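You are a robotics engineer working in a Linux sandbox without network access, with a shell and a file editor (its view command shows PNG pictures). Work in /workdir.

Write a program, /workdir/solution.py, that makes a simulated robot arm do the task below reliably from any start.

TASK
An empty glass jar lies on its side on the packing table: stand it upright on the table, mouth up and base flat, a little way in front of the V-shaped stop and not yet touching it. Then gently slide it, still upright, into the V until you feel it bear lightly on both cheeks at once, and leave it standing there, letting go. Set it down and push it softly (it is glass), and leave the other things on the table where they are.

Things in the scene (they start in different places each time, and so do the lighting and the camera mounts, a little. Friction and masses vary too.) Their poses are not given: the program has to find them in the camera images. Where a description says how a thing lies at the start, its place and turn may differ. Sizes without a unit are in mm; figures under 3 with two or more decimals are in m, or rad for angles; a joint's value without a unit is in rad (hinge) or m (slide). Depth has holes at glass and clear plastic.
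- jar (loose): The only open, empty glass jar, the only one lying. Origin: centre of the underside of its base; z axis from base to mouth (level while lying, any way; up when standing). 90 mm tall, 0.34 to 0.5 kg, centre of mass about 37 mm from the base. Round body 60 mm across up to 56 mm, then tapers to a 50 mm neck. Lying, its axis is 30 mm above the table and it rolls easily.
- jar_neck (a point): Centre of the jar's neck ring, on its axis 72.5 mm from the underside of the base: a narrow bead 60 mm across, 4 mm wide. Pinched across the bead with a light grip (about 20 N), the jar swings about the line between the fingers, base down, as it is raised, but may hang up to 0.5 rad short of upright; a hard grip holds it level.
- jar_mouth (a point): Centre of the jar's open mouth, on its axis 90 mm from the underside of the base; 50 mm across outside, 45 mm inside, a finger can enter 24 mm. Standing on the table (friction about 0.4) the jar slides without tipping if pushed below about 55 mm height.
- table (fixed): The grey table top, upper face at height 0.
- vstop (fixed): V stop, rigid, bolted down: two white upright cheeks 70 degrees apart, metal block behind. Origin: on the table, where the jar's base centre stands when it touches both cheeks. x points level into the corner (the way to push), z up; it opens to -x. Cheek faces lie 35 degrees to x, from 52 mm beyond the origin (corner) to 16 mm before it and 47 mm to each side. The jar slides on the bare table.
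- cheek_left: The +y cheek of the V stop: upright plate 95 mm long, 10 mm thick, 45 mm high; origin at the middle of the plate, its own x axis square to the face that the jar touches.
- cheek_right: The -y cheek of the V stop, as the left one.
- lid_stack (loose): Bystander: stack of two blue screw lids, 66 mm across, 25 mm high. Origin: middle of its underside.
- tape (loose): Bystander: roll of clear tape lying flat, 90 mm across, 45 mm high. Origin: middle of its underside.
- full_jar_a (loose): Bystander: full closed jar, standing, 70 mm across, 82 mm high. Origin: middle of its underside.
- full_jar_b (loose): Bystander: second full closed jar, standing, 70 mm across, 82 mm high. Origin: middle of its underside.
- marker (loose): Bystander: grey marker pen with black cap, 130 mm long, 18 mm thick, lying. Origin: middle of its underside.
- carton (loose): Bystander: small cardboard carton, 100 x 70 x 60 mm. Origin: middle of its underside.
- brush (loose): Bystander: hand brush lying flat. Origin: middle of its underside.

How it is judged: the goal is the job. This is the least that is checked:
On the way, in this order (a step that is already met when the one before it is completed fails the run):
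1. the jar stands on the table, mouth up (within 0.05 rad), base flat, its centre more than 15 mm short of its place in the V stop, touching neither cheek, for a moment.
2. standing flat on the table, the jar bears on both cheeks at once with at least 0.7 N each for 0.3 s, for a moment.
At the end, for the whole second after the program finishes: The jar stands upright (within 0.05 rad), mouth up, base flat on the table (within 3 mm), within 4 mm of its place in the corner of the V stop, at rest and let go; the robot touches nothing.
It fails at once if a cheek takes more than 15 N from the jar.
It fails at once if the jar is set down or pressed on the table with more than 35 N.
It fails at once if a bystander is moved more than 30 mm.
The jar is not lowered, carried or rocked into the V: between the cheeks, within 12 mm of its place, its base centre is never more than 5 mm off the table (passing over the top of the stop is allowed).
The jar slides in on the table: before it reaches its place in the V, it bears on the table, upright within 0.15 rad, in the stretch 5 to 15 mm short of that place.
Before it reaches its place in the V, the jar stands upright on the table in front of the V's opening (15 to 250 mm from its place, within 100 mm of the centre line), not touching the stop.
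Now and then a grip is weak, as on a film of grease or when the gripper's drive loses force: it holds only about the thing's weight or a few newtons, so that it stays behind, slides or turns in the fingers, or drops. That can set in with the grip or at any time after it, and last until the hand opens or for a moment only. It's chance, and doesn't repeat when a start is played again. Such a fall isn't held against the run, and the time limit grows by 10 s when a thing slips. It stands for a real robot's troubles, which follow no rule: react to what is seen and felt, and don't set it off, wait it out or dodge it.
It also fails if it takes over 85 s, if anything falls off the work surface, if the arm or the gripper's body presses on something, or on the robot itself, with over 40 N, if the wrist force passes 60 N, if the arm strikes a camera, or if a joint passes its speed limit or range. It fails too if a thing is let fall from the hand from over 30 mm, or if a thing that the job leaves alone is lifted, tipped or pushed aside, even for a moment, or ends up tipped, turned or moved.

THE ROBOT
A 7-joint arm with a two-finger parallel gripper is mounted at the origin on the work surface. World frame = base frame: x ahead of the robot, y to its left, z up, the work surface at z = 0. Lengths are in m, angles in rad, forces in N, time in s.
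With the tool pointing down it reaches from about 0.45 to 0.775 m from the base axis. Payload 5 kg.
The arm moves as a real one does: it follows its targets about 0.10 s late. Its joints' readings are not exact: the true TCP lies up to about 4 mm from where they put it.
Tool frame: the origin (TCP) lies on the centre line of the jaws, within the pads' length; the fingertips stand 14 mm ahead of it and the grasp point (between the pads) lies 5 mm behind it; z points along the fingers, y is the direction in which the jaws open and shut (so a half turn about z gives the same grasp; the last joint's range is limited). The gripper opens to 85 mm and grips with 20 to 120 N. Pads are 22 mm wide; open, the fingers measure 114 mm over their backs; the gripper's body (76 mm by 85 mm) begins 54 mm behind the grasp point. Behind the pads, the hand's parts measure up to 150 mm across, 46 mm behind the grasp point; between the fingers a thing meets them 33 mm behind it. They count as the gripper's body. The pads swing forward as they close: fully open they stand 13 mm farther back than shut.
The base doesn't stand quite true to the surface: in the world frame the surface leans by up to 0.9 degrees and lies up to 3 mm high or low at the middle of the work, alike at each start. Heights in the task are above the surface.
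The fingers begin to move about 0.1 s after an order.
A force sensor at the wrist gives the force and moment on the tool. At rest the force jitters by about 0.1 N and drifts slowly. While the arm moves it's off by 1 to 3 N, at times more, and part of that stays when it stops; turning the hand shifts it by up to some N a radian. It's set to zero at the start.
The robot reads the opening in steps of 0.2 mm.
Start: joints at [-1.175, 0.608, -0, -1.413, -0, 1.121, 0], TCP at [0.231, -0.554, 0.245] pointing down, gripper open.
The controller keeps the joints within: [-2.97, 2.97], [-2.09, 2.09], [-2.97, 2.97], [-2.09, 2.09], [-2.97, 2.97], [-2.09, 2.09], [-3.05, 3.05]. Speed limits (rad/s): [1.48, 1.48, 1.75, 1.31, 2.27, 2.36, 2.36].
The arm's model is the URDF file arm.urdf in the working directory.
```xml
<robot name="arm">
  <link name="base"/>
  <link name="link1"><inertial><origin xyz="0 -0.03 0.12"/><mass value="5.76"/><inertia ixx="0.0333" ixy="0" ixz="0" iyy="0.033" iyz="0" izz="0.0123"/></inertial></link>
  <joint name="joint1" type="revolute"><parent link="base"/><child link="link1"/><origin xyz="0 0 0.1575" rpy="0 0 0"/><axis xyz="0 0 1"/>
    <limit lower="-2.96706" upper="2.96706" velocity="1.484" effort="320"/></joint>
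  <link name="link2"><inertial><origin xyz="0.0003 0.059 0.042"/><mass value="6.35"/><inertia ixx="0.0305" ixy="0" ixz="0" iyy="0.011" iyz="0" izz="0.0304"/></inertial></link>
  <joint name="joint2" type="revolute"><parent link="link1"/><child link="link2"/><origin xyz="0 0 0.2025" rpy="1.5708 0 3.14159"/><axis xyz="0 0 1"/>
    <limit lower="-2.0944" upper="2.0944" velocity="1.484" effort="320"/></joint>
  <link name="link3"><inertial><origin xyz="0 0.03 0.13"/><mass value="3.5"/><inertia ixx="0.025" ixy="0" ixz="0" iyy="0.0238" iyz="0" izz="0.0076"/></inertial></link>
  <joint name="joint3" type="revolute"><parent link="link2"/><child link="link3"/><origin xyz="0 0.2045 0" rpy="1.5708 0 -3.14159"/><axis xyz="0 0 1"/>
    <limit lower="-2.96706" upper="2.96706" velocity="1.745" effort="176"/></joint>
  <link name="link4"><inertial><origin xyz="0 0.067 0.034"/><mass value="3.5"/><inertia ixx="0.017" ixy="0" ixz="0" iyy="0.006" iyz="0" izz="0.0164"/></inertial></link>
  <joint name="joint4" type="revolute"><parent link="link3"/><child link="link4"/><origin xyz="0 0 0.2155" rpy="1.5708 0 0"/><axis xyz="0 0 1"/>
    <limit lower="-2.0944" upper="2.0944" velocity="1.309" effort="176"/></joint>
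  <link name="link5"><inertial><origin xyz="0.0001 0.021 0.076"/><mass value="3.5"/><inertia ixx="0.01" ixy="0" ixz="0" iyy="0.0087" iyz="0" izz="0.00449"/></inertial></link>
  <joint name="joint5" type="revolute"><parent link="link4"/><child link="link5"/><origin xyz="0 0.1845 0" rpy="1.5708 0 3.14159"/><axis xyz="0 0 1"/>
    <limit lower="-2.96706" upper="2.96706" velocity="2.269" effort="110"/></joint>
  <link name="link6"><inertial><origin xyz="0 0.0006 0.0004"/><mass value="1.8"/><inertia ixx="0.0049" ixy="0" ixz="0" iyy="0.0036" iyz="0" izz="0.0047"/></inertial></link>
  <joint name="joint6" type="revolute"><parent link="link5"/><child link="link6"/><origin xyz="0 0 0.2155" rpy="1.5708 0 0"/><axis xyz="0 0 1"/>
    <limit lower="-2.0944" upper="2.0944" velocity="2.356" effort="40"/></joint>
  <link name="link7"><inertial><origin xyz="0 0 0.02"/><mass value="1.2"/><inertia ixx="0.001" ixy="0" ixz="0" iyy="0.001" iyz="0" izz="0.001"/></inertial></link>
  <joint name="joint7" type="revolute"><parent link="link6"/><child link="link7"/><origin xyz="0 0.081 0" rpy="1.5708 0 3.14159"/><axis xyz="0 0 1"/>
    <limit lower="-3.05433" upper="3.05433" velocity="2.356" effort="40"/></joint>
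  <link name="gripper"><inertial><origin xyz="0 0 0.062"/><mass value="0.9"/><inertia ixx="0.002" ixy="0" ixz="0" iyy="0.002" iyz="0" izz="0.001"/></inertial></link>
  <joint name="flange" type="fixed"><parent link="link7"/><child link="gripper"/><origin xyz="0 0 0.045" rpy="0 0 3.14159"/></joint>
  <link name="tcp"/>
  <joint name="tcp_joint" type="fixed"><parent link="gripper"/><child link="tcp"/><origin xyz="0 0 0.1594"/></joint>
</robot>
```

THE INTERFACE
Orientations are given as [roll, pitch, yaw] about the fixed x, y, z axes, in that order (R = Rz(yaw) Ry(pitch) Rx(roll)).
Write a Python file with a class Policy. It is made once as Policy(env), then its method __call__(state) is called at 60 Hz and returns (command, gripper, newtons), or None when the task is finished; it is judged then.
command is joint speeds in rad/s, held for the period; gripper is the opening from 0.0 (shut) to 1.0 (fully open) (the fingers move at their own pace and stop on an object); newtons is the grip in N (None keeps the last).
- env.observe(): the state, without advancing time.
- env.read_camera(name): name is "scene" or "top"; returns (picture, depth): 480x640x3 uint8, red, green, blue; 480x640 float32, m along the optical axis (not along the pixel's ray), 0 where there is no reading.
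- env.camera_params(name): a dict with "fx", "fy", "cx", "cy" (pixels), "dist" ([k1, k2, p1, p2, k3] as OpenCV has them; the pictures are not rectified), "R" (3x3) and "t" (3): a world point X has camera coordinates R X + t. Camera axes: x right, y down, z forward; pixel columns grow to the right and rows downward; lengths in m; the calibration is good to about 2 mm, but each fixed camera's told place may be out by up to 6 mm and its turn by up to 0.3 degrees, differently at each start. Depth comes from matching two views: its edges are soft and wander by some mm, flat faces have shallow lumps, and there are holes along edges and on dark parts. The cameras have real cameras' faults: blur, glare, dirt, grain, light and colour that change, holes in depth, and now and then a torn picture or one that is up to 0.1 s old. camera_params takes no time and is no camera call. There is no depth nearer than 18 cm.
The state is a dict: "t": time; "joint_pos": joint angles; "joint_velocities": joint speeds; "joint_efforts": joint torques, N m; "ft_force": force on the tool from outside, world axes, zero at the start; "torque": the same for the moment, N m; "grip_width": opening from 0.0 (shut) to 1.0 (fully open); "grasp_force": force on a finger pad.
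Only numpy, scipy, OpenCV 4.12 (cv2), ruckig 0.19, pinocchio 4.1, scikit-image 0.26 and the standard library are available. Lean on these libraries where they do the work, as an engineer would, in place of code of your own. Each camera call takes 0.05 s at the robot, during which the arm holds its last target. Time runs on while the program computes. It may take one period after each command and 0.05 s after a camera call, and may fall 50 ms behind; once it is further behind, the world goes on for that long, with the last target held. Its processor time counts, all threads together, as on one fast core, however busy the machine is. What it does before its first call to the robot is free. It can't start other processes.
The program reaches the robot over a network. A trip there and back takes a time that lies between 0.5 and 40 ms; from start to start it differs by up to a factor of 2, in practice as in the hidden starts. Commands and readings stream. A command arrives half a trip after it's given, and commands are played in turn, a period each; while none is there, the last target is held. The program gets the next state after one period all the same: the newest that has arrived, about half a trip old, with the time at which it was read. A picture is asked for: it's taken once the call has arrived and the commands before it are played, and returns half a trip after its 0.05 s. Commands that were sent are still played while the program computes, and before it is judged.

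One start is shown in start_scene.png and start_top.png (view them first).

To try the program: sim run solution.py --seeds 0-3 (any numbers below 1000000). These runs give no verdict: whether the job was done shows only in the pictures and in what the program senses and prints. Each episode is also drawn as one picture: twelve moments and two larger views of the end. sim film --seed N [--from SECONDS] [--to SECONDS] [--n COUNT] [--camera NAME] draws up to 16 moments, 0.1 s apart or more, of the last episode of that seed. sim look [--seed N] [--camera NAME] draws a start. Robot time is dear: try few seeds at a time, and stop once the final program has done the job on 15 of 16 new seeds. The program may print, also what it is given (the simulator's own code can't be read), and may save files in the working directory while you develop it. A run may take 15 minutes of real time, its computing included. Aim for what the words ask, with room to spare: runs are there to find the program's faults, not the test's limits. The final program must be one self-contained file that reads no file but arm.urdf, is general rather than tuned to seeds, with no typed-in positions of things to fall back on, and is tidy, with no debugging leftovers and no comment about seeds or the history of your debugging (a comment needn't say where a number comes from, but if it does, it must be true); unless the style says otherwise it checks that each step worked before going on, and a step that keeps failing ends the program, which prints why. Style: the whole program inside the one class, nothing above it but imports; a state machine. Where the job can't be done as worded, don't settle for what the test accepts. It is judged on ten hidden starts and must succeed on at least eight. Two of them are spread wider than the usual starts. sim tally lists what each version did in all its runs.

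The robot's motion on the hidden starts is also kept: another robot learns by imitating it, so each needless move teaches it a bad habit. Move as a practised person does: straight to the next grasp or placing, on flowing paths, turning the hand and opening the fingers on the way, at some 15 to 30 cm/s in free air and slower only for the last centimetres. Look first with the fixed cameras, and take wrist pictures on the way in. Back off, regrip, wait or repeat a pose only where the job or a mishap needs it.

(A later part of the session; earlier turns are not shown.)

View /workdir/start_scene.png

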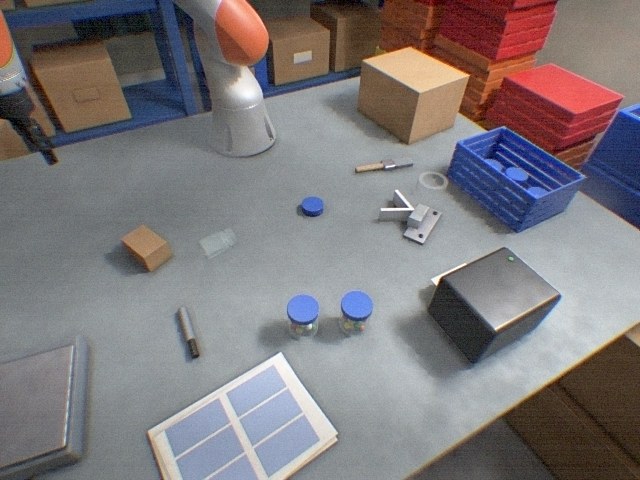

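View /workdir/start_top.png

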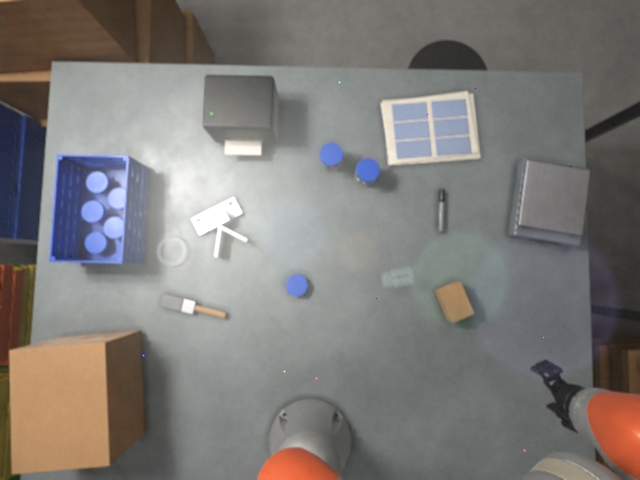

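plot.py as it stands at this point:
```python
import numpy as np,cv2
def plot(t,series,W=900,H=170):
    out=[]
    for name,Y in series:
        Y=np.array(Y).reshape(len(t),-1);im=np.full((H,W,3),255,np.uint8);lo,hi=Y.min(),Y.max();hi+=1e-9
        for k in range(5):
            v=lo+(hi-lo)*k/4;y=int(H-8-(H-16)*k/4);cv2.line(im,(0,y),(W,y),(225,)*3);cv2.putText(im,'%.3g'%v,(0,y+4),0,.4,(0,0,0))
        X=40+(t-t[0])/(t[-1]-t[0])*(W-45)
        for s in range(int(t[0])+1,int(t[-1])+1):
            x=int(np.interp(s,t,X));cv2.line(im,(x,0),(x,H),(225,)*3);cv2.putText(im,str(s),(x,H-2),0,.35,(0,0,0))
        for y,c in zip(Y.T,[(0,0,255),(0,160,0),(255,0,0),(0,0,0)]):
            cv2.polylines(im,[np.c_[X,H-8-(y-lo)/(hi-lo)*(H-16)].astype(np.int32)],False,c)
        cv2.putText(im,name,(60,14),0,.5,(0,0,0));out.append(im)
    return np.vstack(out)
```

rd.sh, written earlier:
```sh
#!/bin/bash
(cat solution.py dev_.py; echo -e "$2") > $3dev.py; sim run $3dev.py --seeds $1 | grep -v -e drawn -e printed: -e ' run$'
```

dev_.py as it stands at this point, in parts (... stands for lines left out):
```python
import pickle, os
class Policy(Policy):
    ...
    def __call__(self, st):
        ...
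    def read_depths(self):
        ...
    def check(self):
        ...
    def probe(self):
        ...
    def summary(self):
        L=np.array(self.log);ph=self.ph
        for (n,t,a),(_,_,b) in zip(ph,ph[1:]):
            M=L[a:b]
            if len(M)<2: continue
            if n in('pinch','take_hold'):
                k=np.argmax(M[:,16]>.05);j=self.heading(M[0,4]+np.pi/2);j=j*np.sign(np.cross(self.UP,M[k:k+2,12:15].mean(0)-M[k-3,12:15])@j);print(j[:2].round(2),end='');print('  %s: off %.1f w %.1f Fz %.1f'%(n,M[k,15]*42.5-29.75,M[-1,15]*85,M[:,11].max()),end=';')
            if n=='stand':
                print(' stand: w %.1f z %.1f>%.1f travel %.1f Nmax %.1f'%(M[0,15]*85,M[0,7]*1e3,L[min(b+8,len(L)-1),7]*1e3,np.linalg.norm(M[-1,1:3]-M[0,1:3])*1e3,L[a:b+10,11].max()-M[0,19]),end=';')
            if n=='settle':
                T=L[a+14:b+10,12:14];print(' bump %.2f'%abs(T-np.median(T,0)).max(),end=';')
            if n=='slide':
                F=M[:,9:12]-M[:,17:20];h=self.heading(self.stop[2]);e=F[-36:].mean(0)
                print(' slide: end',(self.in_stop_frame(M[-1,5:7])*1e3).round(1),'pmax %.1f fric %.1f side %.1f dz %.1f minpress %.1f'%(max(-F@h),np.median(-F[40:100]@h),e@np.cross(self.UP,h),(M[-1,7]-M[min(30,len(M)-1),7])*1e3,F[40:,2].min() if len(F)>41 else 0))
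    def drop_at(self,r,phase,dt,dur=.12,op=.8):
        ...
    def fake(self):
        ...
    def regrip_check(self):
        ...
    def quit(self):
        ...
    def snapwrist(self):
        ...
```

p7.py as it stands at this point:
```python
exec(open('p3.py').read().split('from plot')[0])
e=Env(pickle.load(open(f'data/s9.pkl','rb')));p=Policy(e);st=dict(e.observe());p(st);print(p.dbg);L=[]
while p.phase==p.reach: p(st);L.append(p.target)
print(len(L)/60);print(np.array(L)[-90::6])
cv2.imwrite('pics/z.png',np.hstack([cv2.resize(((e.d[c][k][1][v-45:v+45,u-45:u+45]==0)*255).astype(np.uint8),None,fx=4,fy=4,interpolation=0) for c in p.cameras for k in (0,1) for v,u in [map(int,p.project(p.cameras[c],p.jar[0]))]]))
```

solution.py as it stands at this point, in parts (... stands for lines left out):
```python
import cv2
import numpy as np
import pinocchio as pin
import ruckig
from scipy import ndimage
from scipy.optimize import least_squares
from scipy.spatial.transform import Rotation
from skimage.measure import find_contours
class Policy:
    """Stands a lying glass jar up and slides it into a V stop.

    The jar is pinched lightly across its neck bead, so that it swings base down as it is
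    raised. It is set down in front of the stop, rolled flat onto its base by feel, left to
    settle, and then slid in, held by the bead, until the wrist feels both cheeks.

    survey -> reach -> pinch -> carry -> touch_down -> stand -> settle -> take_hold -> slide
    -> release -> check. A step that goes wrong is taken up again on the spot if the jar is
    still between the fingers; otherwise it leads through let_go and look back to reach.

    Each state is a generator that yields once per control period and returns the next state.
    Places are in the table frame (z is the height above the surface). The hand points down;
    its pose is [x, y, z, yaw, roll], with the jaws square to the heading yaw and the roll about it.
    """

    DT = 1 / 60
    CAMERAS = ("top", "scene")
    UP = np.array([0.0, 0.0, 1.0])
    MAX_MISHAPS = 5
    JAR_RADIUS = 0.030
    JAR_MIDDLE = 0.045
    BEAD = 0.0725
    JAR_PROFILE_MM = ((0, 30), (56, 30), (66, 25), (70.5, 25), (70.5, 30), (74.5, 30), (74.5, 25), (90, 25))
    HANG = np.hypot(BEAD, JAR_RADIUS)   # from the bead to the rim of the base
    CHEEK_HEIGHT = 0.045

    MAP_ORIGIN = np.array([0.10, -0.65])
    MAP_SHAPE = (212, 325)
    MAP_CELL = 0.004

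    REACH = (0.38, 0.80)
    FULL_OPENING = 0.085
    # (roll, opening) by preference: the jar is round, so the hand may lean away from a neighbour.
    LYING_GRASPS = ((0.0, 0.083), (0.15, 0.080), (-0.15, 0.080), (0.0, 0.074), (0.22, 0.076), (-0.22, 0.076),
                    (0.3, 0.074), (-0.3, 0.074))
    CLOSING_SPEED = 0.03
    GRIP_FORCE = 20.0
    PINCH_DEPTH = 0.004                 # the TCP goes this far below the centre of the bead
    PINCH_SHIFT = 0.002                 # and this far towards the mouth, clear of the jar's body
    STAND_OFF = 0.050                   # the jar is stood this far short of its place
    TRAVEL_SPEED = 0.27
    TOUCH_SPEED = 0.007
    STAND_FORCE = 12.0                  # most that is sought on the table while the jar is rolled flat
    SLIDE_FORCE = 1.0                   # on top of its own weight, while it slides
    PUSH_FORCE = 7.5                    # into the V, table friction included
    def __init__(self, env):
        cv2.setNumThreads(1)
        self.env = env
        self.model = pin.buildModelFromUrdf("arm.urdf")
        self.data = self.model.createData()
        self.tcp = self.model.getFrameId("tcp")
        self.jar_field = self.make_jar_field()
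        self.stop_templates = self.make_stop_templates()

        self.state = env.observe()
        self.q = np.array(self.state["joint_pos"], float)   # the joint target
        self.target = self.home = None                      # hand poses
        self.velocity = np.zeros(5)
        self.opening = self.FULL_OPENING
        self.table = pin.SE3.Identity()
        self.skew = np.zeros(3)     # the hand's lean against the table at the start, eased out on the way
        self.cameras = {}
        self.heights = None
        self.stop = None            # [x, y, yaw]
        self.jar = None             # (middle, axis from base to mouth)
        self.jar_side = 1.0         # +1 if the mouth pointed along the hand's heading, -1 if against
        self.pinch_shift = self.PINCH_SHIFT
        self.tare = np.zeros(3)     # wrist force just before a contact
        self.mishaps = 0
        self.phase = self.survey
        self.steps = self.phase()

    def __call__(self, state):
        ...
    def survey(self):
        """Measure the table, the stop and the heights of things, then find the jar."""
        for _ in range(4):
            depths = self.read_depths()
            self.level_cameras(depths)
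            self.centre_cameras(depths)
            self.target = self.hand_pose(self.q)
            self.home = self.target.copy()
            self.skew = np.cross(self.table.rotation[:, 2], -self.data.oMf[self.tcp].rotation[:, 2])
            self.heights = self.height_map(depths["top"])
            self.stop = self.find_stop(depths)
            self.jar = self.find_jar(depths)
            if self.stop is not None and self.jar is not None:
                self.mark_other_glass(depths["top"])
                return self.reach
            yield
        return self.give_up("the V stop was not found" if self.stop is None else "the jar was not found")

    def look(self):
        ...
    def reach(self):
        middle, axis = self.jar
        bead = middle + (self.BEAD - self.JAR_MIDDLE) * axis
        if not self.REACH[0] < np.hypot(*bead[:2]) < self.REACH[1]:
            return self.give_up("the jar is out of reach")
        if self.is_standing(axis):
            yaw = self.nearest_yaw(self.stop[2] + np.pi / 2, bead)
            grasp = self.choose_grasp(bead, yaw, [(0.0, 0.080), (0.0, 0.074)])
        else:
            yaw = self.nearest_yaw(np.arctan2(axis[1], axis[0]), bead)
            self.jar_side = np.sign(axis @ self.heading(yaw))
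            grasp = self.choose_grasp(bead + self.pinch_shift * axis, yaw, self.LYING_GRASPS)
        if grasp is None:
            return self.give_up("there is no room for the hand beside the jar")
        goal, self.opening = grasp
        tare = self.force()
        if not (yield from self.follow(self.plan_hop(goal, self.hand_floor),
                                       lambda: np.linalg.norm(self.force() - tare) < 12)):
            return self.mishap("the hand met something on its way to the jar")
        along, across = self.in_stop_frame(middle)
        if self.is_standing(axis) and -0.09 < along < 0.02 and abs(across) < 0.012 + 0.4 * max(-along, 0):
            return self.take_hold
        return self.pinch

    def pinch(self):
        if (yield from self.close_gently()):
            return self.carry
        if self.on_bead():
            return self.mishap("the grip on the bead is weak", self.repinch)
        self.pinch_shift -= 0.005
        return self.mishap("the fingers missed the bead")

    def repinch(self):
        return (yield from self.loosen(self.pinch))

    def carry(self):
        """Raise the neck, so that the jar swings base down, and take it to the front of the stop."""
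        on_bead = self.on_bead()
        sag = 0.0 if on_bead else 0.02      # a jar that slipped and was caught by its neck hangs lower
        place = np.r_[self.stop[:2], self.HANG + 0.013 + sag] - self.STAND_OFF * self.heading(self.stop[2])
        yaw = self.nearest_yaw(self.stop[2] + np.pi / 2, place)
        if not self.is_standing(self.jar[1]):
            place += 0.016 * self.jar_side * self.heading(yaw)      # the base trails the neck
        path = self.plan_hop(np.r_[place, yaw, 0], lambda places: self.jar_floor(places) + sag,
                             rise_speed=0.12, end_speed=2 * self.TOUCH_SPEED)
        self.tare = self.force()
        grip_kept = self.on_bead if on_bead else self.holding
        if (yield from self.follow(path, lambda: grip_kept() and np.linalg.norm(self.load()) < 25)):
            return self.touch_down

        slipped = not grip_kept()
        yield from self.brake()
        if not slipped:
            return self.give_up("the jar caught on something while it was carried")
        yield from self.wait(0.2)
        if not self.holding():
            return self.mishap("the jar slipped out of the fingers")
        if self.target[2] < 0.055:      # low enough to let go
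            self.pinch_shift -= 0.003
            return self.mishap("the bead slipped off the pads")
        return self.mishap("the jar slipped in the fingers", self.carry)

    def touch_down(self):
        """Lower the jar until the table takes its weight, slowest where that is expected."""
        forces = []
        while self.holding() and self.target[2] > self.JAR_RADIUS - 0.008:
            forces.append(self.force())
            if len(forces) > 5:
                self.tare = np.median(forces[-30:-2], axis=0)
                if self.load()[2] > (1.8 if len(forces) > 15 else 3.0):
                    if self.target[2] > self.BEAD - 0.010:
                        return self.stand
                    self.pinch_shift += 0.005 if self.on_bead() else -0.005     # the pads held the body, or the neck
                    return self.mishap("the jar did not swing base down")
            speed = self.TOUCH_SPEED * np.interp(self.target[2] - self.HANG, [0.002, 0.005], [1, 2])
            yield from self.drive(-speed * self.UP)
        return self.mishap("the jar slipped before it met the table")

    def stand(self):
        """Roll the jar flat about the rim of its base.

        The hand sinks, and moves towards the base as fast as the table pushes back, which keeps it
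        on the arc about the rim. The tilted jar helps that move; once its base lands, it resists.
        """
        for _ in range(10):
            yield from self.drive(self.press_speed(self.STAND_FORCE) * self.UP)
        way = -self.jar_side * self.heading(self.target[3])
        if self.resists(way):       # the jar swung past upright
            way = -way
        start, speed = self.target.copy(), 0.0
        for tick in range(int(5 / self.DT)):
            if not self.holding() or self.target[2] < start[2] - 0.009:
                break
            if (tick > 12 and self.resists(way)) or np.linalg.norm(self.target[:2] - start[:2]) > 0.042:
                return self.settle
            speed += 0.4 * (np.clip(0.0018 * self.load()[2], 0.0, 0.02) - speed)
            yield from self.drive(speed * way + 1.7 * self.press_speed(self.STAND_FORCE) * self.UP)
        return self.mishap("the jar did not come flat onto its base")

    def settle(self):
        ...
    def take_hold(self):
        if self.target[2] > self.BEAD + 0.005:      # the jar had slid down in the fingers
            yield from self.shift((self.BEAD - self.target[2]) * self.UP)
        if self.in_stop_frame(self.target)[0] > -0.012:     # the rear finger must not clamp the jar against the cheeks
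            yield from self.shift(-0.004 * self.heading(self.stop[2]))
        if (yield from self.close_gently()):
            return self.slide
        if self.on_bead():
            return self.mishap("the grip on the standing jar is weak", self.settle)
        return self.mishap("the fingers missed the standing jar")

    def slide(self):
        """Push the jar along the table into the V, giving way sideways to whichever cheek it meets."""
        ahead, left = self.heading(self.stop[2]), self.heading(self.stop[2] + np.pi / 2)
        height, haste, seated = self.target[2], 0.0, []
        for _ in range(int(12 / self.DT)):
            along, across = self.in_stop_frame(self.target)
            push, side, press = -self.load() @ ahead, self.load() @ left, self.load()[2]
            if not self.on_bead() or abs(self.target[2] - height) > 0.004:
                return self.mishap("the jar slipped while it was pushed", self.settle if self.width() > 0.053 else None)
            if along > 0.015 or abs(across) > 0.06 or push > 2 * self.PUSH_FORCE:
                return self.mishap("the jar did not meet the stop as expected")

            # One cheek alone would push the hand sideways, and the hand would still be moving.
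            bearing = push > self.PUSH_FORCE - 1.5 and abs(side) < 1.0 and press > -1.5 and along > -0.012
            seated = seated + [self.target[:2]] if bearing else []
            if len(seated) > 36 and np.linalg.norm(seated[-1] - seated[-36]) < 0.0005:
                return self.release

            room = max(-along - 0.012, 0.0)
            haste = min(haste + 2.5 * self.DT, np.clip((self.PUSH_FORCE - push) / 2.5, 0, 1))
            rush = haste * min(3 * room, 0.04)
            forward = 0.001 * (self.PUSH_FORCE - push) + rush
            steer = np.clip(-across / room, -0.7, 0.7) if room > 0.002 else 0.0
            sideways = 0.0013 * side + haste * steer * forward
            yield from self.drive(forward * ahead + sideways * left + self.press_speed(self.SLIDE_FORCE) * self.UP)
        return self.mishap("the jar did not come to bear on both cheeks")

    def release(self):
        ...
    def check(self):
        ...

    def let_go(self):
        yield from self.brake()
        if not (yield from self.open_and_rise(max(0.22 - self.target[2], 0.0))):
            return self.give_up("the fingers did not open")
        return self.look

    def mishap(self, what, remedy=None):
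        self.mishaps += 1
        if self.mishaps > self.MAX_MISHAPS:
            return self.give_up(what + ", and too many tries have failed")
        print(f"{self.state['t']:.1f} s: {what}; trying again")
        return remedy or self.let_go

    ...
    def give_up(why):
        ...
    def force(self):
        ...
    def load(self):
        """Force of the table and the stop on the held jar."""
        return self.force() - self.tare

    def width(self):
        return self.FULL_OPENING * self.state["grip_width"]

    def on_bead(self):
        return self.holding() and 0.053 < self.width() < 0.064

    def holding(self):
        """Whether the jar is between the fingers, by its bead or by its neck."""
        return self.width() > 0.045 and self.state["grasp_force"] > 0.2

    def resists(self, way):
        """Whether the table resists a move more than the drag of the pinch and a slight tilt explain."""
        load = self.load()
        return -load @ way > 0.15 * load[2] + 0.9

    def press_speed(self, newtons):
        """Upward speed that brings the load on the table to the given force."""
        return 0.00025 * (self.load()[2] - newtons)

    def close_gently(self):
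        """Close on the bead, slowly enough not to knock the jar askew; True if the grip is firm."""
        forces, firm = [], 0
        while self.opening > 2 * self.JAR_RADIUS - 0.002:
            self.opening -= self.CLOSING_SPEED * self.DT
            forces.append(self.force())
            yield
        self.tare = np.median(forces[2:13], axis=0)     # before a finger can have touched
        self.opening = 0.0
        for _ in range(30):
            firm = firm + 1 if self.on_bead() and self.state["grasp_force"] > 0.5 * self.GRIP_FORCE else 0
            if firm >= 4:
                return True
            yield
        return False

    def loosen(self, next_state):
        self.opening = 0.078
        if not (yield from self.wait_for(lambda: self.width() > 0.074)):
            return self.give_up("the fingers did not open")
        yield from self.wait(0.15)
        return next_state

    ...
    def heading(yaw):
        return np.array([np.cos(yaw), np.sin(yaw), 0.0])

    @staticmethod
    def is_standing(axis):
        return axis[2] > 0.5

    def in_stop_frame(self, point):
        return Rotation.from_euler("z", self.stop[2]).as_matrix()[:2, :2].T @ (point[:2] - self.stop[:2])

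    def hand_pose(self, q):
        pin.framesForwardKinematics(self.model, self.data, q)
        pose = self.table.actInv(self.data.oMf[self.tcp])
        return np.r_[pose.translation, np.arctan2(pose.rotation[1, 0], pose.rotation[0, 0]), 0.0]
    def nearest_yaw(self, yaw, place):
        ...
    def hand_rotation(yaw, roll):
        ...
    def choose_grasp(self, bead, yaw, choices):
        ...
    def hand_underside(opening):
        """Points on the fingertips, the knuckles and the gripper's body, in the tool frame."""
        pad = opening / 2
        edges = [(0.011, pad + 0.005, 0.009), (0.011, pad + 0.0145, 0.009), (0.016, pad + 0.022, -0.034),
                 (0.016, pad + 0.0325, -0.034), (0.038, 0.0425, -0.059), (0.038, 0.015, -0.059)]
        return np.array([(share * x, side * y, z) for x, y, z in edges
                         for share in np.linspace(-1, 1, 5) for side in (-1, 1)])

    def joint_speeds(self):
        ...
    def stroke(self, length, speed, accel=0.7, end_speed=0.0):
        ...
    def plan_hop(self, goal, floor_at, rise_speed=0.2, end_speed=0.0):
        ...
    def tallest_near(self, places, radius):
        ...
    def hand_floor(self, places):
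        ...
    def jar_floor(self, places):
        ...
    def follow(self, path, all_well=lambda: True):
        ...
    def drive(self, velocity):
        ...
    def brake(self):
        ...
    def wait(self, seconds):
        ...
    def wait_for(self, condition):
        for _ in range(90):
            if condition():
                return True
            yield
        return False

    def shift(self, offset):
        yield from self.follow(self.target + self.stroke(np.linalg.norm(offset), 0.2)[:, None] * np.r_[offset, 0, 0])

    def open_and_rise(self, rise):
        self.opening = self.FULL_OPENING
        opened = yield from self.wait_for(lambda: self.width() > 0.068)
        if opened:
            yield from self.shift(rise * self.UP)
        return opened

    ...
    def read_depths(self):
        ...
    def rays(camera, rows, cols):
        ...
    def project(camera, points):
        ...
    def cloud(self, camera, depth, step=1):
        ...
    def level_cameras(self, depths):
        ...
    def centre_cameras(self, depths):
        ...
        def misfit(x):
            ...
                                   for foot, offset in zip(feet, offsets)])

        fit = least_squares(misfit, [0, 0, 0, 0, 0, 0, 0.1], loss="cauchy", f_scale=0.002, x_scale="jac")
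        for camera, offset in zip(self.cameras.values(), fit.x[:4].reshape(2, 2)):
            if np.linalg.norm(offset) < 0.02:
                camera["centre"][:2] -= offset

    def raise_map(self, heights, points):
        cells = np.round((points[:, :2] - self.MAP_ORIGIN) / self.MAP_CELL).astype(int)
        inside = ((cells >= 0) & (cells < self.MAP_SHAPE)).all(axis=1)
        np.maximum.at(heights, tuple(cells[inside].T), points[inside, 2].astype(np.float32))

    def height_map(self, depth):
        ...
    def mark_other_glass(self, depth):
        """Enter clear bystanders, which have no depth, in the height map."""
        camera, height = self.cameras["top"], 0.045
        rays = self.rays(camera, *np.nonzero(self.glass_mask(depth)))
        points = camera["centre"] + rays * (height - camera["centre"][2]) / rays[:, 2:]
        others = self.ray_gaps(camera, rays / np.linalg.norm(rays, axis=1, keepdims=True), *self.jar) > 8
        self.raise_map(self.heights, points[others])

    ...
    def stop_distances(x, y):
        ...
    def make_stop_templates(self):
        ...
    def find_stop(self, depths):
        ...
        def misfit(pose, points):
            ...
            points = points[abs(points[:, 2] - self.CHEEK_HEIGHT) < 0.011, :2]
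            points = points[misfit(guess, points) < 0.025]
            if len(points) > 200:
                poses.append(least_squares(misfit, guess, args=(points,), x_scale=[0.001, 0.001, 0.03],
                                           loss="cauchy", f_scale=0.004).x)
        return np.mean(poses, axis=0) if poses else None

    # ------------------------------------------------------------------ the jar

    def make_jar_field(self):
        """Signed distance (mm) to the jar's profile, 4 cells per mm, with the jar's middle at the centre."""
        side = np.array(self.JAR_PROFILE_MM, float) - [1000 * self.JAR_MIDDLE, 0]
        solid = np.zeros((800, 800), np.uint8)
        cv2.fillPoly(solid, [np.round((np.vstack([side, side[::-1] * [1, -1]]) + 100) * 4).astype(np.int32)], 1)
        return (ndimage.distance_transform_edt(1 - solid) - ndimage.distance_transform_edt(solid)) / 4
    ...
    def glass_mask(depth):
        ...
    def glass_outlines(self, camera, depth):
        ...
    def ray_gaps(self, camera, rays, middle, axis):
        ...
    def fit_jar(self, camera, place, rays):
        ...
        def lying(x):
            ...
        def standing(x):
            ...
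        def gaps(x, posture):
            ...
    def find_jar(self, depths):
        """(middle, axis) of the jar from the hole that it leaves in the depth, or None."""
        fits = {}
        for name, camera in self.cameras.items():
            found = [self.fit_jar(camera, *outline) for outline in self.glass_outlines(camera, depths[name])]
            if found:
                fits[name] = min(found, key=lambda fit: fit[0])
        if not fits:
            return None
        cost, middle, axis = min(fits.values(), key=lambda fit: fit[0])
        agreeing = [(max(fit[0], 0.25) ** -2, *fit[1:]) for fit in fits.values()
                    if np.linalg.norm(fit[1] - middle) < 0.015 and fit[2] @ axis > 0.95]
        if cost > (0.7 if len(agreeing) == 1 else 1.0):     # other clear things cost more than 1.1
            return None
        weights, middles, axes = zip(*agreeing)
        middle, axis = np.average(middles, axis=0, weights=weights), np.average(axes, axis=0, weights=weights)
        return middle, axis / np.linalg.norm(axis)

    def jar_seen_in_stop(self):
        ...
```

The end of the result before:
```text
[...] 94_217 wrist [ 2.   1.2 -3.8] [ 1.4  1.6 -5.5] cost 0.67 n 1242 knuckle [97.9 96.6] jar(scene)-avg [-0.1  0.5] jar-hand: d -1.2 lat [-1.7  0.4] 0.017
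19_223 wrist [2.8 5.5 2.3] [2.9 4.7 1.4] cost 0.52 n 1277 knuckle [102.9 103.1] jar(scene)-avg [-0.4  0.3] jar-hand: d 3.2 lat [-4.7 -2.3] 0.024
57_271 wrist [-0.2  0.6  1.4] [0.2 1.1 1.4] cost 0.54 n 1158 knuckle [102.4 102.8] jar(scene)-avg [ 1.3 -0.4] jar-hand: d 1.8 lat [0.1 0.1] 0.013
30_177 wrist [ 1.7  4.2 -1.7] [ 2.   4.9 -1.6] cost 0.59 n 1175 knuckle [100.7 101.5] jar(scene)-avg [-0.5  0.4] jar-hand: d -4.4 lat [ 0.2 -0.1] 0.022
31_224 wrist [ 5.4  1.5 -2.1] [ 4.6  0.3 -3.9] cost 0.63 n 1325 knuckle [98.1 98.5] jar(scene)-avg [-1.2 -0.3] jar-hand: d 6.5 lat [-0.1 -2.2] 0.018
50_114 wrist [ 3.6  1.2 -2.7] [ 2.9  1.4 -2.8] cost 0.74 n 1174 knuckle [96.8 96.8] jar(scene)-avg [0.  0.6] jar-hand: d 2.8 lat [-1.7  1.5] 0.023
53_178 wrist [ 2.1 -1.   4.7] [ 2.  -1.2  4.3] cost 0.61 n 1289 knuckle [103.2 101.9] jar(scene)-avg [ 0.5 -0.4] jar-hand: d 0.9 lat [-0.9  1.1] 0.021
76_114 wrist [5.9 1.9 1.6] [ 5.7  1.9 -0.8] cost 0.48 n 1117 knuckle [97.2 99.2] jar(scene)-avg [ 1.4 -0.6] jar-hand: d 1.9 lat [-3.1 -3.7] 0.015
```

```bash
cd /workdir; python3 - <<'E'
exec(open('ed.py').read())
rep("PINCH_DEPTH = 0.004","PINCH_DEPTH = 0.003");rep("PINCH_SHIFT = 0.002","PINCH_SHIFT = 0.003")
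rep("    REACH = (0.38, 0.80)\n","""    # The hand as the depth shows it: the round wrist's (distances behind the TCP, radii), and the knuckles' tops.
    WRIST_PROFILE = ((0.110, 0.155, 0.165, 0.180, 0.200, 0.240), (0.0374, 0.0371, 0.0397, 0.0475, 0.0508, 0.0556))
    KNUCKLE_TOP = 0.100

    REACH = (0.38, 0.80)
""")
sub("        return self.pinch\n","        if self.on_bead():",'''        return self.aim

    def aim(self):
        """See where the hand really is: the bead swings freely only within a few mm on the pads."""
        yield from self.wait(0.1)
        error = self.hand_error()
        # The height is taken into the table frame, so that it holds for setting down too.
        self.table.translation = self.table.translation - error[2] * self.table.rotation[:, 2]
        self.target = self.target + [0, 0, error[2], 0, 0]
        self.correction = self.plan_shift(-error)
        return self.pinch

    def pinch(self):
        correction, self.correction = self.correction, ()
        if (yield from self.close_gently(correction)):
            self.pinched_at = self.target
            return self.carry
''')
rep("        self.pinch_shift = self.PINCH_SHIFT\n","        self.pinch_shift = self.PINCH_SHIFT\n        self.correction = ()        # hand poses to pass through while the fingers close\n        self.pinched_at = None\n")
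sub("        self.tare = self.force()\n        grip_kept","        yield from self.wait(0.2)",'''        self.tare = self.force()
        grip_kept = self.on_bead if on_bead else self.holding
        if (yield from self.follow(path, lambda: grip_kept() and not self.wedged() and self.unhindered(25))):
            return self.touch_down

        slipped, wedged = not grip_kept(), self.wedged()
        yield from self.brake()
        if wedged and not slipped:
            return self.failed_to_swing()
        if not slipped:
            return self.give_up("the jar caught on something while it was carried")
''')
sub("    def touch_down(self):","    def stand(self):",'''    def touch_down(self):
        if not (yield from self.lower_to_table()):
            return self.mishap("the jar slipped before it met the table")
        if self.target[2] < self.BEAD - 0.005 and not self.is_standing(self.jar[1]):
            return self.failed_to_swing()
        return self.stand

    def put_back(self):
        """Lay a jar that hangs far from upright back where it lay, for a better pinch."""
        to_mouth = self.jar_side * self.heading(self.pinched_at[3])
        above = np.r_[self.pinched_at[:2] - 0.025 * to_mouth[:2], self.HANG + 0.013, self.pinched_at[3], 0]
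        path = self.plan_hop(above, self.jar_floor, end_speed=2 * self.TOUCH_SPEED)
        if (yield from self.follow(path, self.holding)) and (yield from self.lower_to_table()):
            drop = max(self.target[2] - self.pinched_at[2] - 0.003, 0.0)
            path = self.plan_shift(drop * (to_mouth - self.UP), speed=0.03)
            yield from self.follow(path, lambda: self.holding() and self.unhindered(18))
        return self.let_go

''')
rep("    def mishap(self, what, remedy","""    def failed_to_swing(self):
        self.pinch_shift += 0.003 if self.on_bead() else -0.005     # the pads met the body, or held the neck
        return self.mishap("the jar did not swing base down", self.put_back)

    def mishap(self, what, remedy""")
rep("    def resists(self, way):",'''    def wedged(self):
        """Whether the jar pries the pads apart, as it does when its shoulder swings into their corners."""
        return self.state["grasp_force"] > self.GRIP_FORCE + 4.5 and not self.is_standing(self.jar[1])

    def unhindered(self, newtons):
        return np.linalg.norm(self.load()) < newtons

    def resists(self, way):''')
sub("    def close_gently(self):","            self.opening -=",'''    def lower_to_table(self):
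        """Lower the jar, slowest where the table is expected; True once the table takes its weight."""
        forces = []
        while self.holding() and self.target[2] > self.JAR_RADIUS - 0.008:
            forces.append(self.force())
            if len(forces) > 5:
                self.tare = np.median(forces[-30:-2], axis=0)
                if self.load()[2] > (1.8 if len(forces) > 15 else 3.0):
                    return True
            speed = self.TOUCH_SPEED * np.interp(self.target[2] - self.HANG, [0.002, 0.005], [1, 2])
            yield from self.drive(-speed * self.UP)
        return False

    def close_gently(self, path=()):
        """Close on the bead, slowly enough not to knock the jar askew; True if the grip is firm."""
        forces, firm, poses = [], 0, iter(path)
        while self.opening > 2 * self.JAR_RADIUS - 0.002:
            self.target = next(poses, self.target)
''')
rep('''        tare = self.force()
        if not (yield from self.follow(self.plan_hop(goal, self.hand_floor),
                                       lambda: np.linalg.norm(self.force() - tare) < 12)):''','''        self.tare = self.force()
        if not (yield from self.follow(self.plan_hop(goal, self.hand_floor), lambda: self.unhindered(12))):''')
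sub("    def shift(self, offset):","    def open_and_rise",'''    def plan_shift(self, offset, speed=0.2):
        return self.target + self.stroke(np.linalg.norm(offset), speed)[:, None] * np.r_[offset, 0, 0]

    def shift(self, offset):
        yield from self.follow(self.plan_shift(offset))

''')
rep("    def raise_map(",'''    def hand_error(self):
        """Where the scene camera sees the hand, less where it should be; zero if it gets no clear view."""
        camera, rotation = self.cameras["scene"], self.hand_rotation(*self.target[3:])

        def misfit(offset, points):
            x, y, z = (points - offset).T
            return np.hypot(x, y) - np.interp(-z, *self.WRIST_PROFILE)

        for _ in range(3):
            points = (self.cloud(camera, self.env.read_camera("scene")[1]) - self.target[:3]) @ rotation
            radius, behind = np.hypot(*points[:, :2].T), -points[:, 2]
            wrist = points[(radius < 0.075) & (behind > 0.118) & (behind < 0.235)]
            knuckles = behind[(radius > 0.048) & (radius < 0.075) & (behind > 0.080) & (behind < 0.115)]
            if len(wrist) < 300:
                continue
            fit = least_squares(misfit, np.zeros(3), args=(wrist,), x_scale=0.001, loss="cauchy", f_scale=0.0015)
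            offset = fit.x
            if len(knuckles) > 20:
                offset[2] = (offset[2] + self.KNUCKLE_TOP - np.percentile(knuckles, 85)) / 2
            if np.median(abs(fit.fun)) < 0.0015 and np.linalg.norm(offset) < 0.012:
                return rotation @ offset
        return np.zeros(3)

    def raise_map(''')
rep("        agreeing = [(max(fit[0], 0.25) ** -2, *fit[1:]) for fit in fits.values()\n                    if np.linalg.norm(fit[1] - middle) < 0.015 and fit[2] @ axis > 0.95]",
"        agreeing = {name: fit for name, fit in fits.items()\n                    if np.linalg.norm(fit[1] - middle) < 0.015 and fit[2] @ axis > 0.95}")
sub("        weights, middles, axes =","        return middle, axis /",'''        costs, middles, axes = zip(*agreeing.values())
        weights = np.maximum(costs, 0.25) ** -2
        middle, axis = np.average(middles, axis=0, weights=weights), np.average(axes, axis=0, weights=weights)
        for name, fit in agreeing.items():
            self.cameras[name]["centre"] += middle - fit[1]     # so that both views agree about this place
''')
rep("                self.mark_other_glass(depths[\"top\"])\n","                self.mark_other_glass(depths[\"top\"])\n                self.mark_stop()\n")
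rep("    # ------------------------------------------------------------------ the jar\n",'''    def mark_stop(self):
        """Enter the stop in the height map at full height and with a margin: it is rigid, and its cheeks are thin."""
        places = self.MAP_ORIGIN + np.indices(self.MAP_SHAPE).reshape(2, -1).T * self.MAP_CELL
        near = np.minimum(*self.stop_distances(*self.in_stop_frame(places).T)) < 0.005
        self.raise_map(self.heights, np.c_[places[near], np.full(near.sum(), self.CHEEK_HEIGHT)])

    # ------------------------------------------------------------------ the jar
''')
rep("""    def in_stop_frame(self, point):
        return Rotation.from_euler("z", self.stop[2]).as_matrix()[:2, :2].T @ (point[:2] - self.stop[:2])""",
"""    def in_stop_frame(self, points):
        return (points[..., :2] - self.stop[:2]) @ Rotation.from_euler("z", self.stop[2]).as_matrix()[:2, :2]""")
sub('        """Points on the fingertips','        return np.array([(share','''        """Points on the fingers (closed on the jar, and open), the knuckles and the body, in the tool frame."""
        pad = opening / 2
        edges = [(0.011, 0.036, 0.009), (0.011, pad + 0.005, 0.009), (0.011, pad + 0.0145, 0.009),
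                 (0.011, pad + 0.0145, -0.013), (0.014, pad + 0.0145, -0.034), (0.016, pad + 0.023, -0.034),
                 (0.016, pad + 0.0325, -0.034), (0.038, 0.0425, -0.059), (0.038, 0.015, -0.059)]
''')
rep("""    survey -> reach -> pinch -> carry -> touch_down -> stand -> settle -> take_hold -> slide
    -> release -> check. A step that goes wrong is taken up again on the spot if the jar is
    still between the fingers; otherwise it leads through let_go and look back to reach.""",
"""    survey -> reach -> aim -> pinch -> carry -> touch_down -> stand -> settle -> take_hold
    -> slide -> release -> check. A weak or shifted grip is renewed on the spot; a jar that
    does not swing is put back; after that or a drop, let_go and look lead back to reach.""")
save()
s=open('dev_.py').read()
s+='''    def hand_error(self):
        e=super().hand_error();print('hand error',(e*1e3).round(1));return e
'''
rep("            if n=='stand':","            if n=='carry': print(' g %.1f'%M[:,16].max(),end=';')\n            if n=='stand':")
open('dev_.py','w').write(s)
E
awk 'length>120{print FILENAME": "FNR}' solution.py; python3 p7.py 2>&1 | tail -2; sed -i 's/print(p.dbg);//' p7.py; python3 p7.py | tail -1
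./rd.sh 103-104 "" a > o1 & ./rd.sh 14 "" b > o2 & ./rd.sh 9 "" c > o3; wait; cat o1 o2 o3; ./rd.sh 0 "Policy.PINCH_SHIFT=-.002\nPolicy.PINCH_DEPTH=.006"
```

```text
                                                                                               ^^^^^
AttributeError: 'Policy' object has no attribute 'dbg'
[]
seed 103: ran (18.42 s, 0.28 s of it while the program computed)
  peaks (forces smoothed over 0.04 s; joint_speed as a share of its limit): {'wrist_N': 11.7, 'joint_speed': 0.52}
    hand error [ 3.1  0.8 -3.5]
    done: the jar stands in the V stop
    650_114 reach 0.0 aim 3.2 pinch 3.3 carry 4.3 touch_down 7.2 stand 8.9 settle 9.9 take_hold 10.3 slide 11.1 release 15.8 end 16.9
    [ 0.75 -0.66]  pinch: off -0.0 w 58.3 Fz 9.8; g 22.6; stand: w 58.0 z 75.4>73.7 travel 11.7 Nmax 16.5; bump 0.01;[-0.98 -0.19]  take_hold: off 3.0 w 58.3 Fz 11.5; slide: end [-3.   3.2] pmax 7.9 fric 1.9 side -0.2 dz 0.1 minpress 0.5
seed 104: ran (19.02 s, 0.23 s of it while the program computed)
  peaks (forces smoothed over 0.04 s; joint_speed as a share of its limit): {'wrist_N': 9.08, 'joint_speed': 0.32}
    hand error [ 5.6  1.3 -3.8]
    done: the jar stands in the V stop
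    631_224 reach 0.0 aim 3.1 pinch 3.2 carry 4.3 touch_down 7.7 stand 9.2 settle 9.9 take_hold 10.3 slide 11.1 release 16.4 end 17.5
    [-0.06 -1.  ]  pinch: off 0.7 w 58.3 Fz 8.9; g 22.8; stand: w 58.2 z 76.9>75.1 travel 7.1 Nmax 13.4; bump 0.01;[-0.92  0.39]  take_hold: off 0.4 w 58.3 Fz 11.0; slide: end [-1.4 -4.1] pmax 7.9 fric 2.1 side 0.1 dz 0.2 minpress 0.6
seed 14: ran (20.98 s, 0.22 s of it while the program computed)
  peaks (forces smoothed over 0.04 s; joint_speed as a share of its limit): {'wrist_N': 13.86, 'joint_speed': 0.37}
    hand error [2.4 4.  0.8]
    done: the jar stands in the V stop
    630_177 reach 0.0 aim 3.9 pinch 4.0 carry 5.0 touch_down 7.8 stand 9.2 settle 12.1 take_hold 12.5 slide 13.3 release 18.3 end 19.5
    [ 0.84 -0.55]  pinch: off 0.8 w 58.3 Fz 6.5; g 22.4; stand: w 58.2 z 77.2>71.1 travel 34.4 Nmax 16.8; bump 0.01;[-0.98 -0.22]  take_hold: off 0.4 w 58.3 Fz 11.2; slide: end [-0.1 -3.5] pmax 8.3 fric 1.9 side 0.2 dz 0.1 minpress -0.1
seed 9: ran (1.9 s, 0.25 s of it while the program computed)
  peaks (forces smoothed over 0.04 s; joint_speed as a share of its limit): {'wrist_N': 0.02, 'joint_speed': 0.0}
    giving up: there is no room for the hand beside the jar
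    664_168 end 0.0
seed 0: ran (22.12 s, 0.18 s of it while the program computed)
  peaks (forces smoothed over 0.04 s; joint_speed as a share of its limit): {'wrist_N': 12.07, 'joint_speed': 0.41}
    hand error [-1.4  0.8  1.8]
    done: the jar stands in the V stop
    557_271 reach 0.0 aim 3.0 pinch 3.1 carry 4.1 touch_down 7.8 stand 9.6 settle 11.1 take_hold 11.5 slide 12.3 release 19.5 end 20.6
    [-0.62 -0.79]  pinch: off 1.7 w 58.3 Fz 6.4; g 22.7; stand: w 58.2 z 74.5>70.9 travel 14.9 Nmax 16.0; bump 0.01;[-1.    0.08]  take_hold: off 1.9 w 58.3 Fz 12.3; slide: end [1.6 5.8] pmax 7.9 fric 2.5 side -0.1 dz 0.2 minpress 0.7
```

```bash
cd /workdir; cat > p11.py <<'E'
exec(open('p3.py').read().split('from plot')[0])
e=Env(pickle.load(open(f'data/s9.pkl','rb')));p=Policy(e);p(e.observe());m,a=p.jar;bead=m+.0305*a;yaw=np.arctan2(a[1],a[0])
cells=np.argwhere(p.heights>.012);T=np.c_[p.MAP_ORIGIN+cells*p.MAP_CELL,p.heights[tuple(cells.T)]];T=T[np.linalg.norm(T[:,:2]-bead[:2],axis=1)<.12]
for r,o in p.LYING_GRASPS:
    R=p.hand_rotation(yaw,r);U=p.hand_underside(o);g=(bead+.003*R[:,2]+U@R.T)[:,None]-T;g[...,2]=g[...,2].clip(0);n=np.linalg.norm(g,axis=-1);i,j=np.unravel_index(n.argmin(),n.shape)
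    print(r,o,round(n.min()*1e3,1),U[i]*1e3,(T[j]-[*bead[:2],0])@np.c_[a,np.cross(p.UP,a),p.UP]*1e3)
n=np.cross(p.UP,a);pts=bead[:2]-np.arange(.04,.11,.004)[:,None]*n[:2];print((ndimage.map_coordinates(p.heights,((pts-p.MAP_ORIGIN)/p.MAP_CELL).T,order=0)*1e3).round())
E
python3 p11.py
```

```text
giving up: there is no room for the hand beside the jar
0.0 0.083 0.3 [  8.   64.5 -34. ] [  8.1258 -64.2346  81.765 ]
0.15 0.08 0.3 [ -8.   72.5 -34. ] [ -8.3377 -76.2743  83.7264]
-0.15 0.08 0.4 [  0.   72.5 -34. ] [ -0.2287 -67.4287  83.7664]
0.0 0.074 0.5 [  8.   69.5 -34. ] [  8.3713 -69.8862  83.2702]
0.22 0.076 0.6 [  8.   70.5 -34. ] [  8.6169 -75.5377  82.1091]
-0.22 0.076 0.5 [  0.   70.5 -34. ] [ -0.4743 -61.7772  79.7608]
0.3 0.074 0.5 [ 14.   51.5 -34. ] [ 13.5317 -58.3376  45.    ]
-0.3 0.074 2.0 [-5.5 51.5  9. ] [ -3.6684 -53.4227  45.    ]
[ 1.  2.  1.  1. 45. 80. 80. 84. 84. 84. 84. 84. 83. 83. 82. 82. 82. 82.]
```

```bash
cd /workdir; python3 - <<'E'
exec(open('ed.py').read())
rep("        self.raise_map(self.heights, points[others])","""        mapped = self.tallest_near(points[:, :2], 0.016) > 0.07     # the walls of jars with lids
        self.raise_map(self.heights, points[others & ~mapped])""")
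save()
E
python3 p11.py | tail -3
./rd.sh 9 "" a > o1 & ./rd.sh 104 "Policy.PINCH_SHIFT=-.002\nPolicy.PINCH_DEPTH=.007" b > o2 & ./rd.sh 2 "Policy.PINCH_SHIFT=-.007" c > o3; wait; cat o1 o2 o3
```

```text
0.3 0.074 0.6 [  8.   69.5 -34. ] [  8.6169 -75.5377  82.1091]
-0.3 0.074 4.6 [  0.   69.5 -34. ] [ -0.4743 -61.7772  79.7608]
[ 1.  2.  1.  1.  2. 80. 80. 84. 84. 84. 84. 84. 83. 83. 82. 82. 82. 82.]
seed 9: ran (19.06 s, 0.3 s of it while the program computed)
  peaks (forces smoothed over 0.04 s; joint_speed as a share of its limit): {'wrist_N': 9.65, 'joint_speed': 0.67}
    hand error [-0.7  0.3 -0. ]
    done: the jar stands in the V stop
    664_168 reach 0.0 aim 4.3 pinch 4.4 carry 5.1 touch_down 7.7 stand 9.1 settle 10.5 take_hold 10.9 slide 11.7 release 16.4 end 17.6
    [ 0.68 -0.74]  pinch: off 1.0 w 58.3 Fz 6.4; g 22.7; stand: w 58.2 z 76.8>73.6 travel 13.5 Nmax 14.2; bump 0.01;[-0.83 -0.56]  take_hold: off 0.9 w 58.3 Fz 11.0; slide: end [-0.4  1. ] pmax 7.9 fric 2.1 side -0.1 dz 0.1 minpress 0.5
seed 104: ran (27.83 s, 0.38 s of it while the program computed)
  peaks (forces smoothed over 0.04 s; joint_speed as a share of its limit): {'wrist_N': 22.1, 'joint_speed': 0.32}
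    hand error [ 6.3  1.8 -2.4]
    5.1 s: the jar slipped out of the fingers; trying again
    hand error [6.5 2.1 0.3]
    done: the jar stands in the V stop
    631_224 reach 0.0 aim 3.1 pinch 3.2 carry 4.3 let_go 5.1 look 6.8 reach 7.5 aim 9.7 pinch 9.8 carry 10.8 touch_down 14.3 stand 16.0 settle 18.8 take_hold 19.1 slide 20.0 release 25.2 end 26.4
    [-0.06 -1.  ]  pinch: off 0.2 w 58.5 Fz 8.6; g 21.7;[0.06 1.  ]  pinch: off 0.2 w 58.5 Fz 8.8; g 23.7; stand: w 58.2 z 74.9>68.5 travel 31.2 Nmax 15.1; bump 0.01;[-0.92  0.39]  take_hold: off -0.0 w 58.5 Fz 10.9; slide: end [-1.4 -3.4] pmax 7.9 fric 1.8 side 0.1 dz 0.1 minpress 0.4
seed 2: ran (64.45 s, 0.77 s of it while the program computed)
  peaks (forces smoothed over 0.04 s; joint_speed as a share of its limit): {'wrist_N': 12.59, 'joint_speed': 0.57}
    hand error [0.8 0.3 2. ]
    16.3 s: the jar did not swing base down; trying again
    hand error [ 1.1  1.1 -0.6]
    34.2 s: the jar did not swing base down; trying again
    hand error [1.2 0.9 1.2]
    done: the jar stands in the V stop
    653_178 reach 0.0 aim 3.0 pinch 3.1 carry 4.1 touch_down 7.5 put_back 16.3 let_go 27.9 look 29.6 reach 30.3 aim 32.5 pinch 32.6 carry 33.6 put_back 34.2 let_go 41.8 look 43.5 reach 44.1 aim 46.3 pinch 46.4 carry 47.4 touch_down 50.8 stand 52.5 settle 54.0 take_hold 54.4 slide 55.2 release 61.8 end 63.0
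    [ 0.65 -0.76]  pinch: off 0.7 w 58.8 Fz 8.7; g 22.6;[ 0.64 -0.77]  pinch: off 0.4 w 58.3 Fz 8.0; g 25.0;[ 0.66 -0.76]  pinch: off 0.4 w 58.3 Fz 7.7; g 23.1; stand: w 58.2 z 75.1>71.8 travel 16.4 Nmax 13.7; bump 0.01;[ 1.   -0.04]  take_hold: off 3.2 w 58.3 Fz 11.4; slide: end [1.  5.5] pmax 8.0 fric 2.3 side -0.1 dz 0.1 minpress 0.1
```

```bash
cd /workdir; cat > a8.py <<'E'
import pickle;from plot import *
d=pickle.load(open('data/r_631_224.pkl','rb'));L=d['log'];print(L[np.linalg.norm(L[:,9:12],axis=1).argmax(),[0,9,10,11]]);P=[]
for a,b in((3.9,6),(9.5,17)):
    M=L[(L[:,0]>a)&(L[:,0]<b)];P.append(plot(M[:,0],[('F',M[:,9:12]),('w',M[:,15]*85),('g',M[:,16]),('z',M[:,[3,7]])],W=800))
cv2.imwrite('pics/p.png',np.hstack(P))
E
python3 a8.py
```

View /workdir/pics/p.png

```text
[ 5.02500000e+00 -2.15763652e-01 -7.84582161e-03  2.77231756e+01]
```

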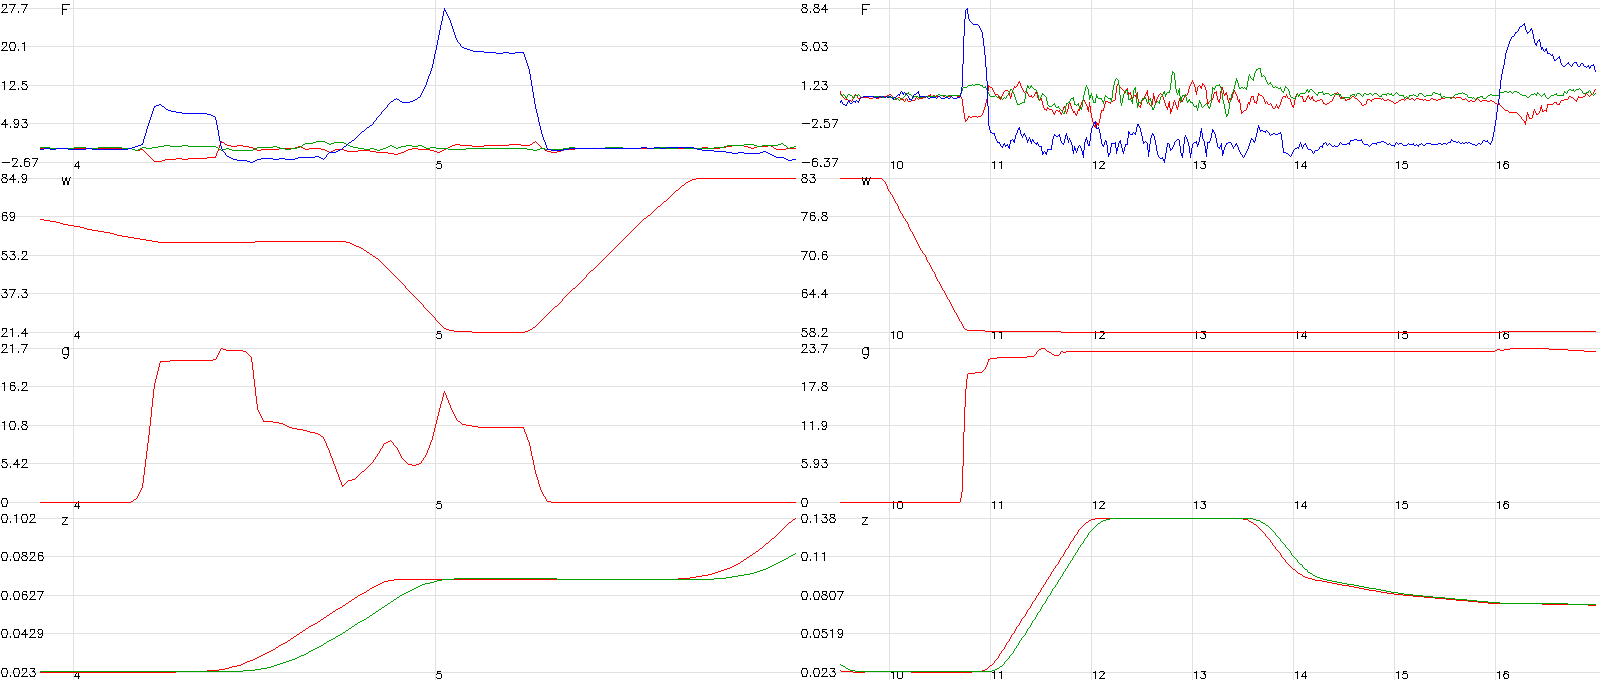

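```bash
cd /workdir; python3 - <<'E'
exec(open('ed.py').read())
sub("    def carry(self):","    def touch_down(self):",'''    def carry(self):
        """Raise the neck, so that the jar swings base down, and take it to the front of the stop."""
        place = np.r_[self.stop[:2], self.HANG + 0.013] - self.STAND_OFF * self.heading(self.stop[2])
        yaw = self.nearest_yaw(self.stop[2] + np.pi / 2, place)
        if not self.is_standing(self.jar[1]):
            place += 0.016 * self.jar_side * self.heading(yaw)      # the base trails the neck
        path = self.plan_hop(np.r_[place, yaw, 0], self.jar_floor, rise_speed=0.12, end_speed=2 * self.TOUCH_SPEED)
        self.tare = self.force()
        if (yield from self.follow(path, lambda: self.holding() and not self.wedged() and self.unhindered(25))):
            return self.touch_down

        slipped, wedged = not self.holding(), self.wedged()
        yield from self.brake()
        if not slipped:
            return self.failed_to_swing() if wedged else self.give_up("the carried jar caught on something")
        yield from self.wait(0.1)
        if self.holding():
            return self.mishap("the jar slipped in the fingers", self.carry)
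        return self.mishap("the jar slipped out of the fingers")

''')
sub("    def on_bead(self):","    def wedged",'''    def on_bead(self):
        return self.GRIP_OPENING + 0.0015 < self.width() < 0.064

    def holding(self):
        return self.on_bead() and self.state["grasp_force"] > 0.2

''')
rep("    GRIP_FORCE = 20.0\n","    GRIP_FORCE = 20.0\n    GRIP_OPENING = 0.053                # fingers that closed further would press down on a jar that slips\n")
rep("        self.opening = 0.0\n","        self.opening = self.GRIP_OPENING\n")
rep("        self.pinch_shift += 0.003 if self.on_bead() else -0.005     # the pads met the body, or held the neck","        self.pinch_shift += 0.003       # the pads were too near the jar's body")
rep("            if not self.on_bead() or abs(self.target[2] - height)","            if not self.holding() or abs(self.target[2] - height)")
rep('''                return self.mishap("the jar slipped while it was pushed", self.settle if self.width() > 0.053 else None)''',
'''                between_fingers = self.width() > self.GRIP_OPENING + 0.0015
                return self.mishap("the jar slipped while it was pushed", self.settle if between_fingers else None)''')
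rep("        self.pinch_shift -= 0.005\n","        self.pinch_shift -= 0.004       # they closed on the thin neck beyond it\n")
save()
E
awk 'length>120{print FILENAME": "FNR}' solution.py; grep -n "sag\|dbg" solution.py; ./rd.sh 20 "" a > o1 & ./rd.sh 21 "Policy.DROP=lambda s,r:s.drop_at(r,'carry',.3,.3,.72)" b > o2; wait; cat o1 o2
```

```text
seed 20: ran (20.13 s, 0.26 s of it while the program computed)
  peaks (forces smoothed over 0.04 s; joint_speed as a share of its limit): {'wrist_N': 11.46, 'joint_speed': 0.48}
    hand error [ 1.7 -0.5  2.3]
    done: the jar stands in the V stop
    656_25 reach 0.0 aim 3.4 pinch 3.5 carry 4.5 touch_down 7.0 stand 8.1 settle 11.0 take_hold 11.4 slide 12.2 release 17.5 end 18.6
    [-0.77  0.63]  pinch: off 0.2 w 58.3 Fz 8.5; g 22.4; stand: w 58.2 z 78.8>72.4 travel 32.8 Nmax 15.0; bump 0.01;[0.81 0.59]  take_hold: off 0.7 w 58.3 Fz 10.6; slide: end [-2.4  3.1] pmax 7.9 fric 1.9 side -0.1 dz 0.2 minpress 0.4
seed 21: ran (25.8 s, 0.53 s of it while the program computed)
  peaks (forces smoothed over 0.04 s; joint_speed as a share of its limit): {'wrist_N': 9.89, 'joint_speed': 0.31}
    hand error [1.6 0.8 3.2]
    inject 4.9417 [ 0.533 -0.197  0.041  0.03   0.   ]
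    5.3 s: the jar slipped out of the fingers; trying again
    hand error [ 0.7  1.3 -0.1]
    done: the jar stands in the V stop
    666_137 reach 0.0 aim 3.5 pinch 3.6 carry 4.6 let_go 5.3 look 6.8 reach 7.4 aim 9.6 pinch 9.7 carry 10.7 touch_down 13.6 stand 15.2 settle 17.7 take_hold 18.1 slide 18.9 release 23.2 end 24.3
    [ 0.03 -1.  ]  pinch: off 0.4 w 58.3 Fz 8.6; g 22.2;[-0. -1.]  pinch: off 0.7 w 58.3 Fz 8.6; g 22.4; stand: w 58.2 z 76.3>70.2 travel 27.0 Nmax 13.5; bump 0.01;[ 0.93 -0.37]  take_hold: off 0.7 w 58.3 Fz 10.2; slide: end [0.1 0.8] pmax 8.4 fric 1.6 side 0.1 dz 0.1 minpress 0.6
```

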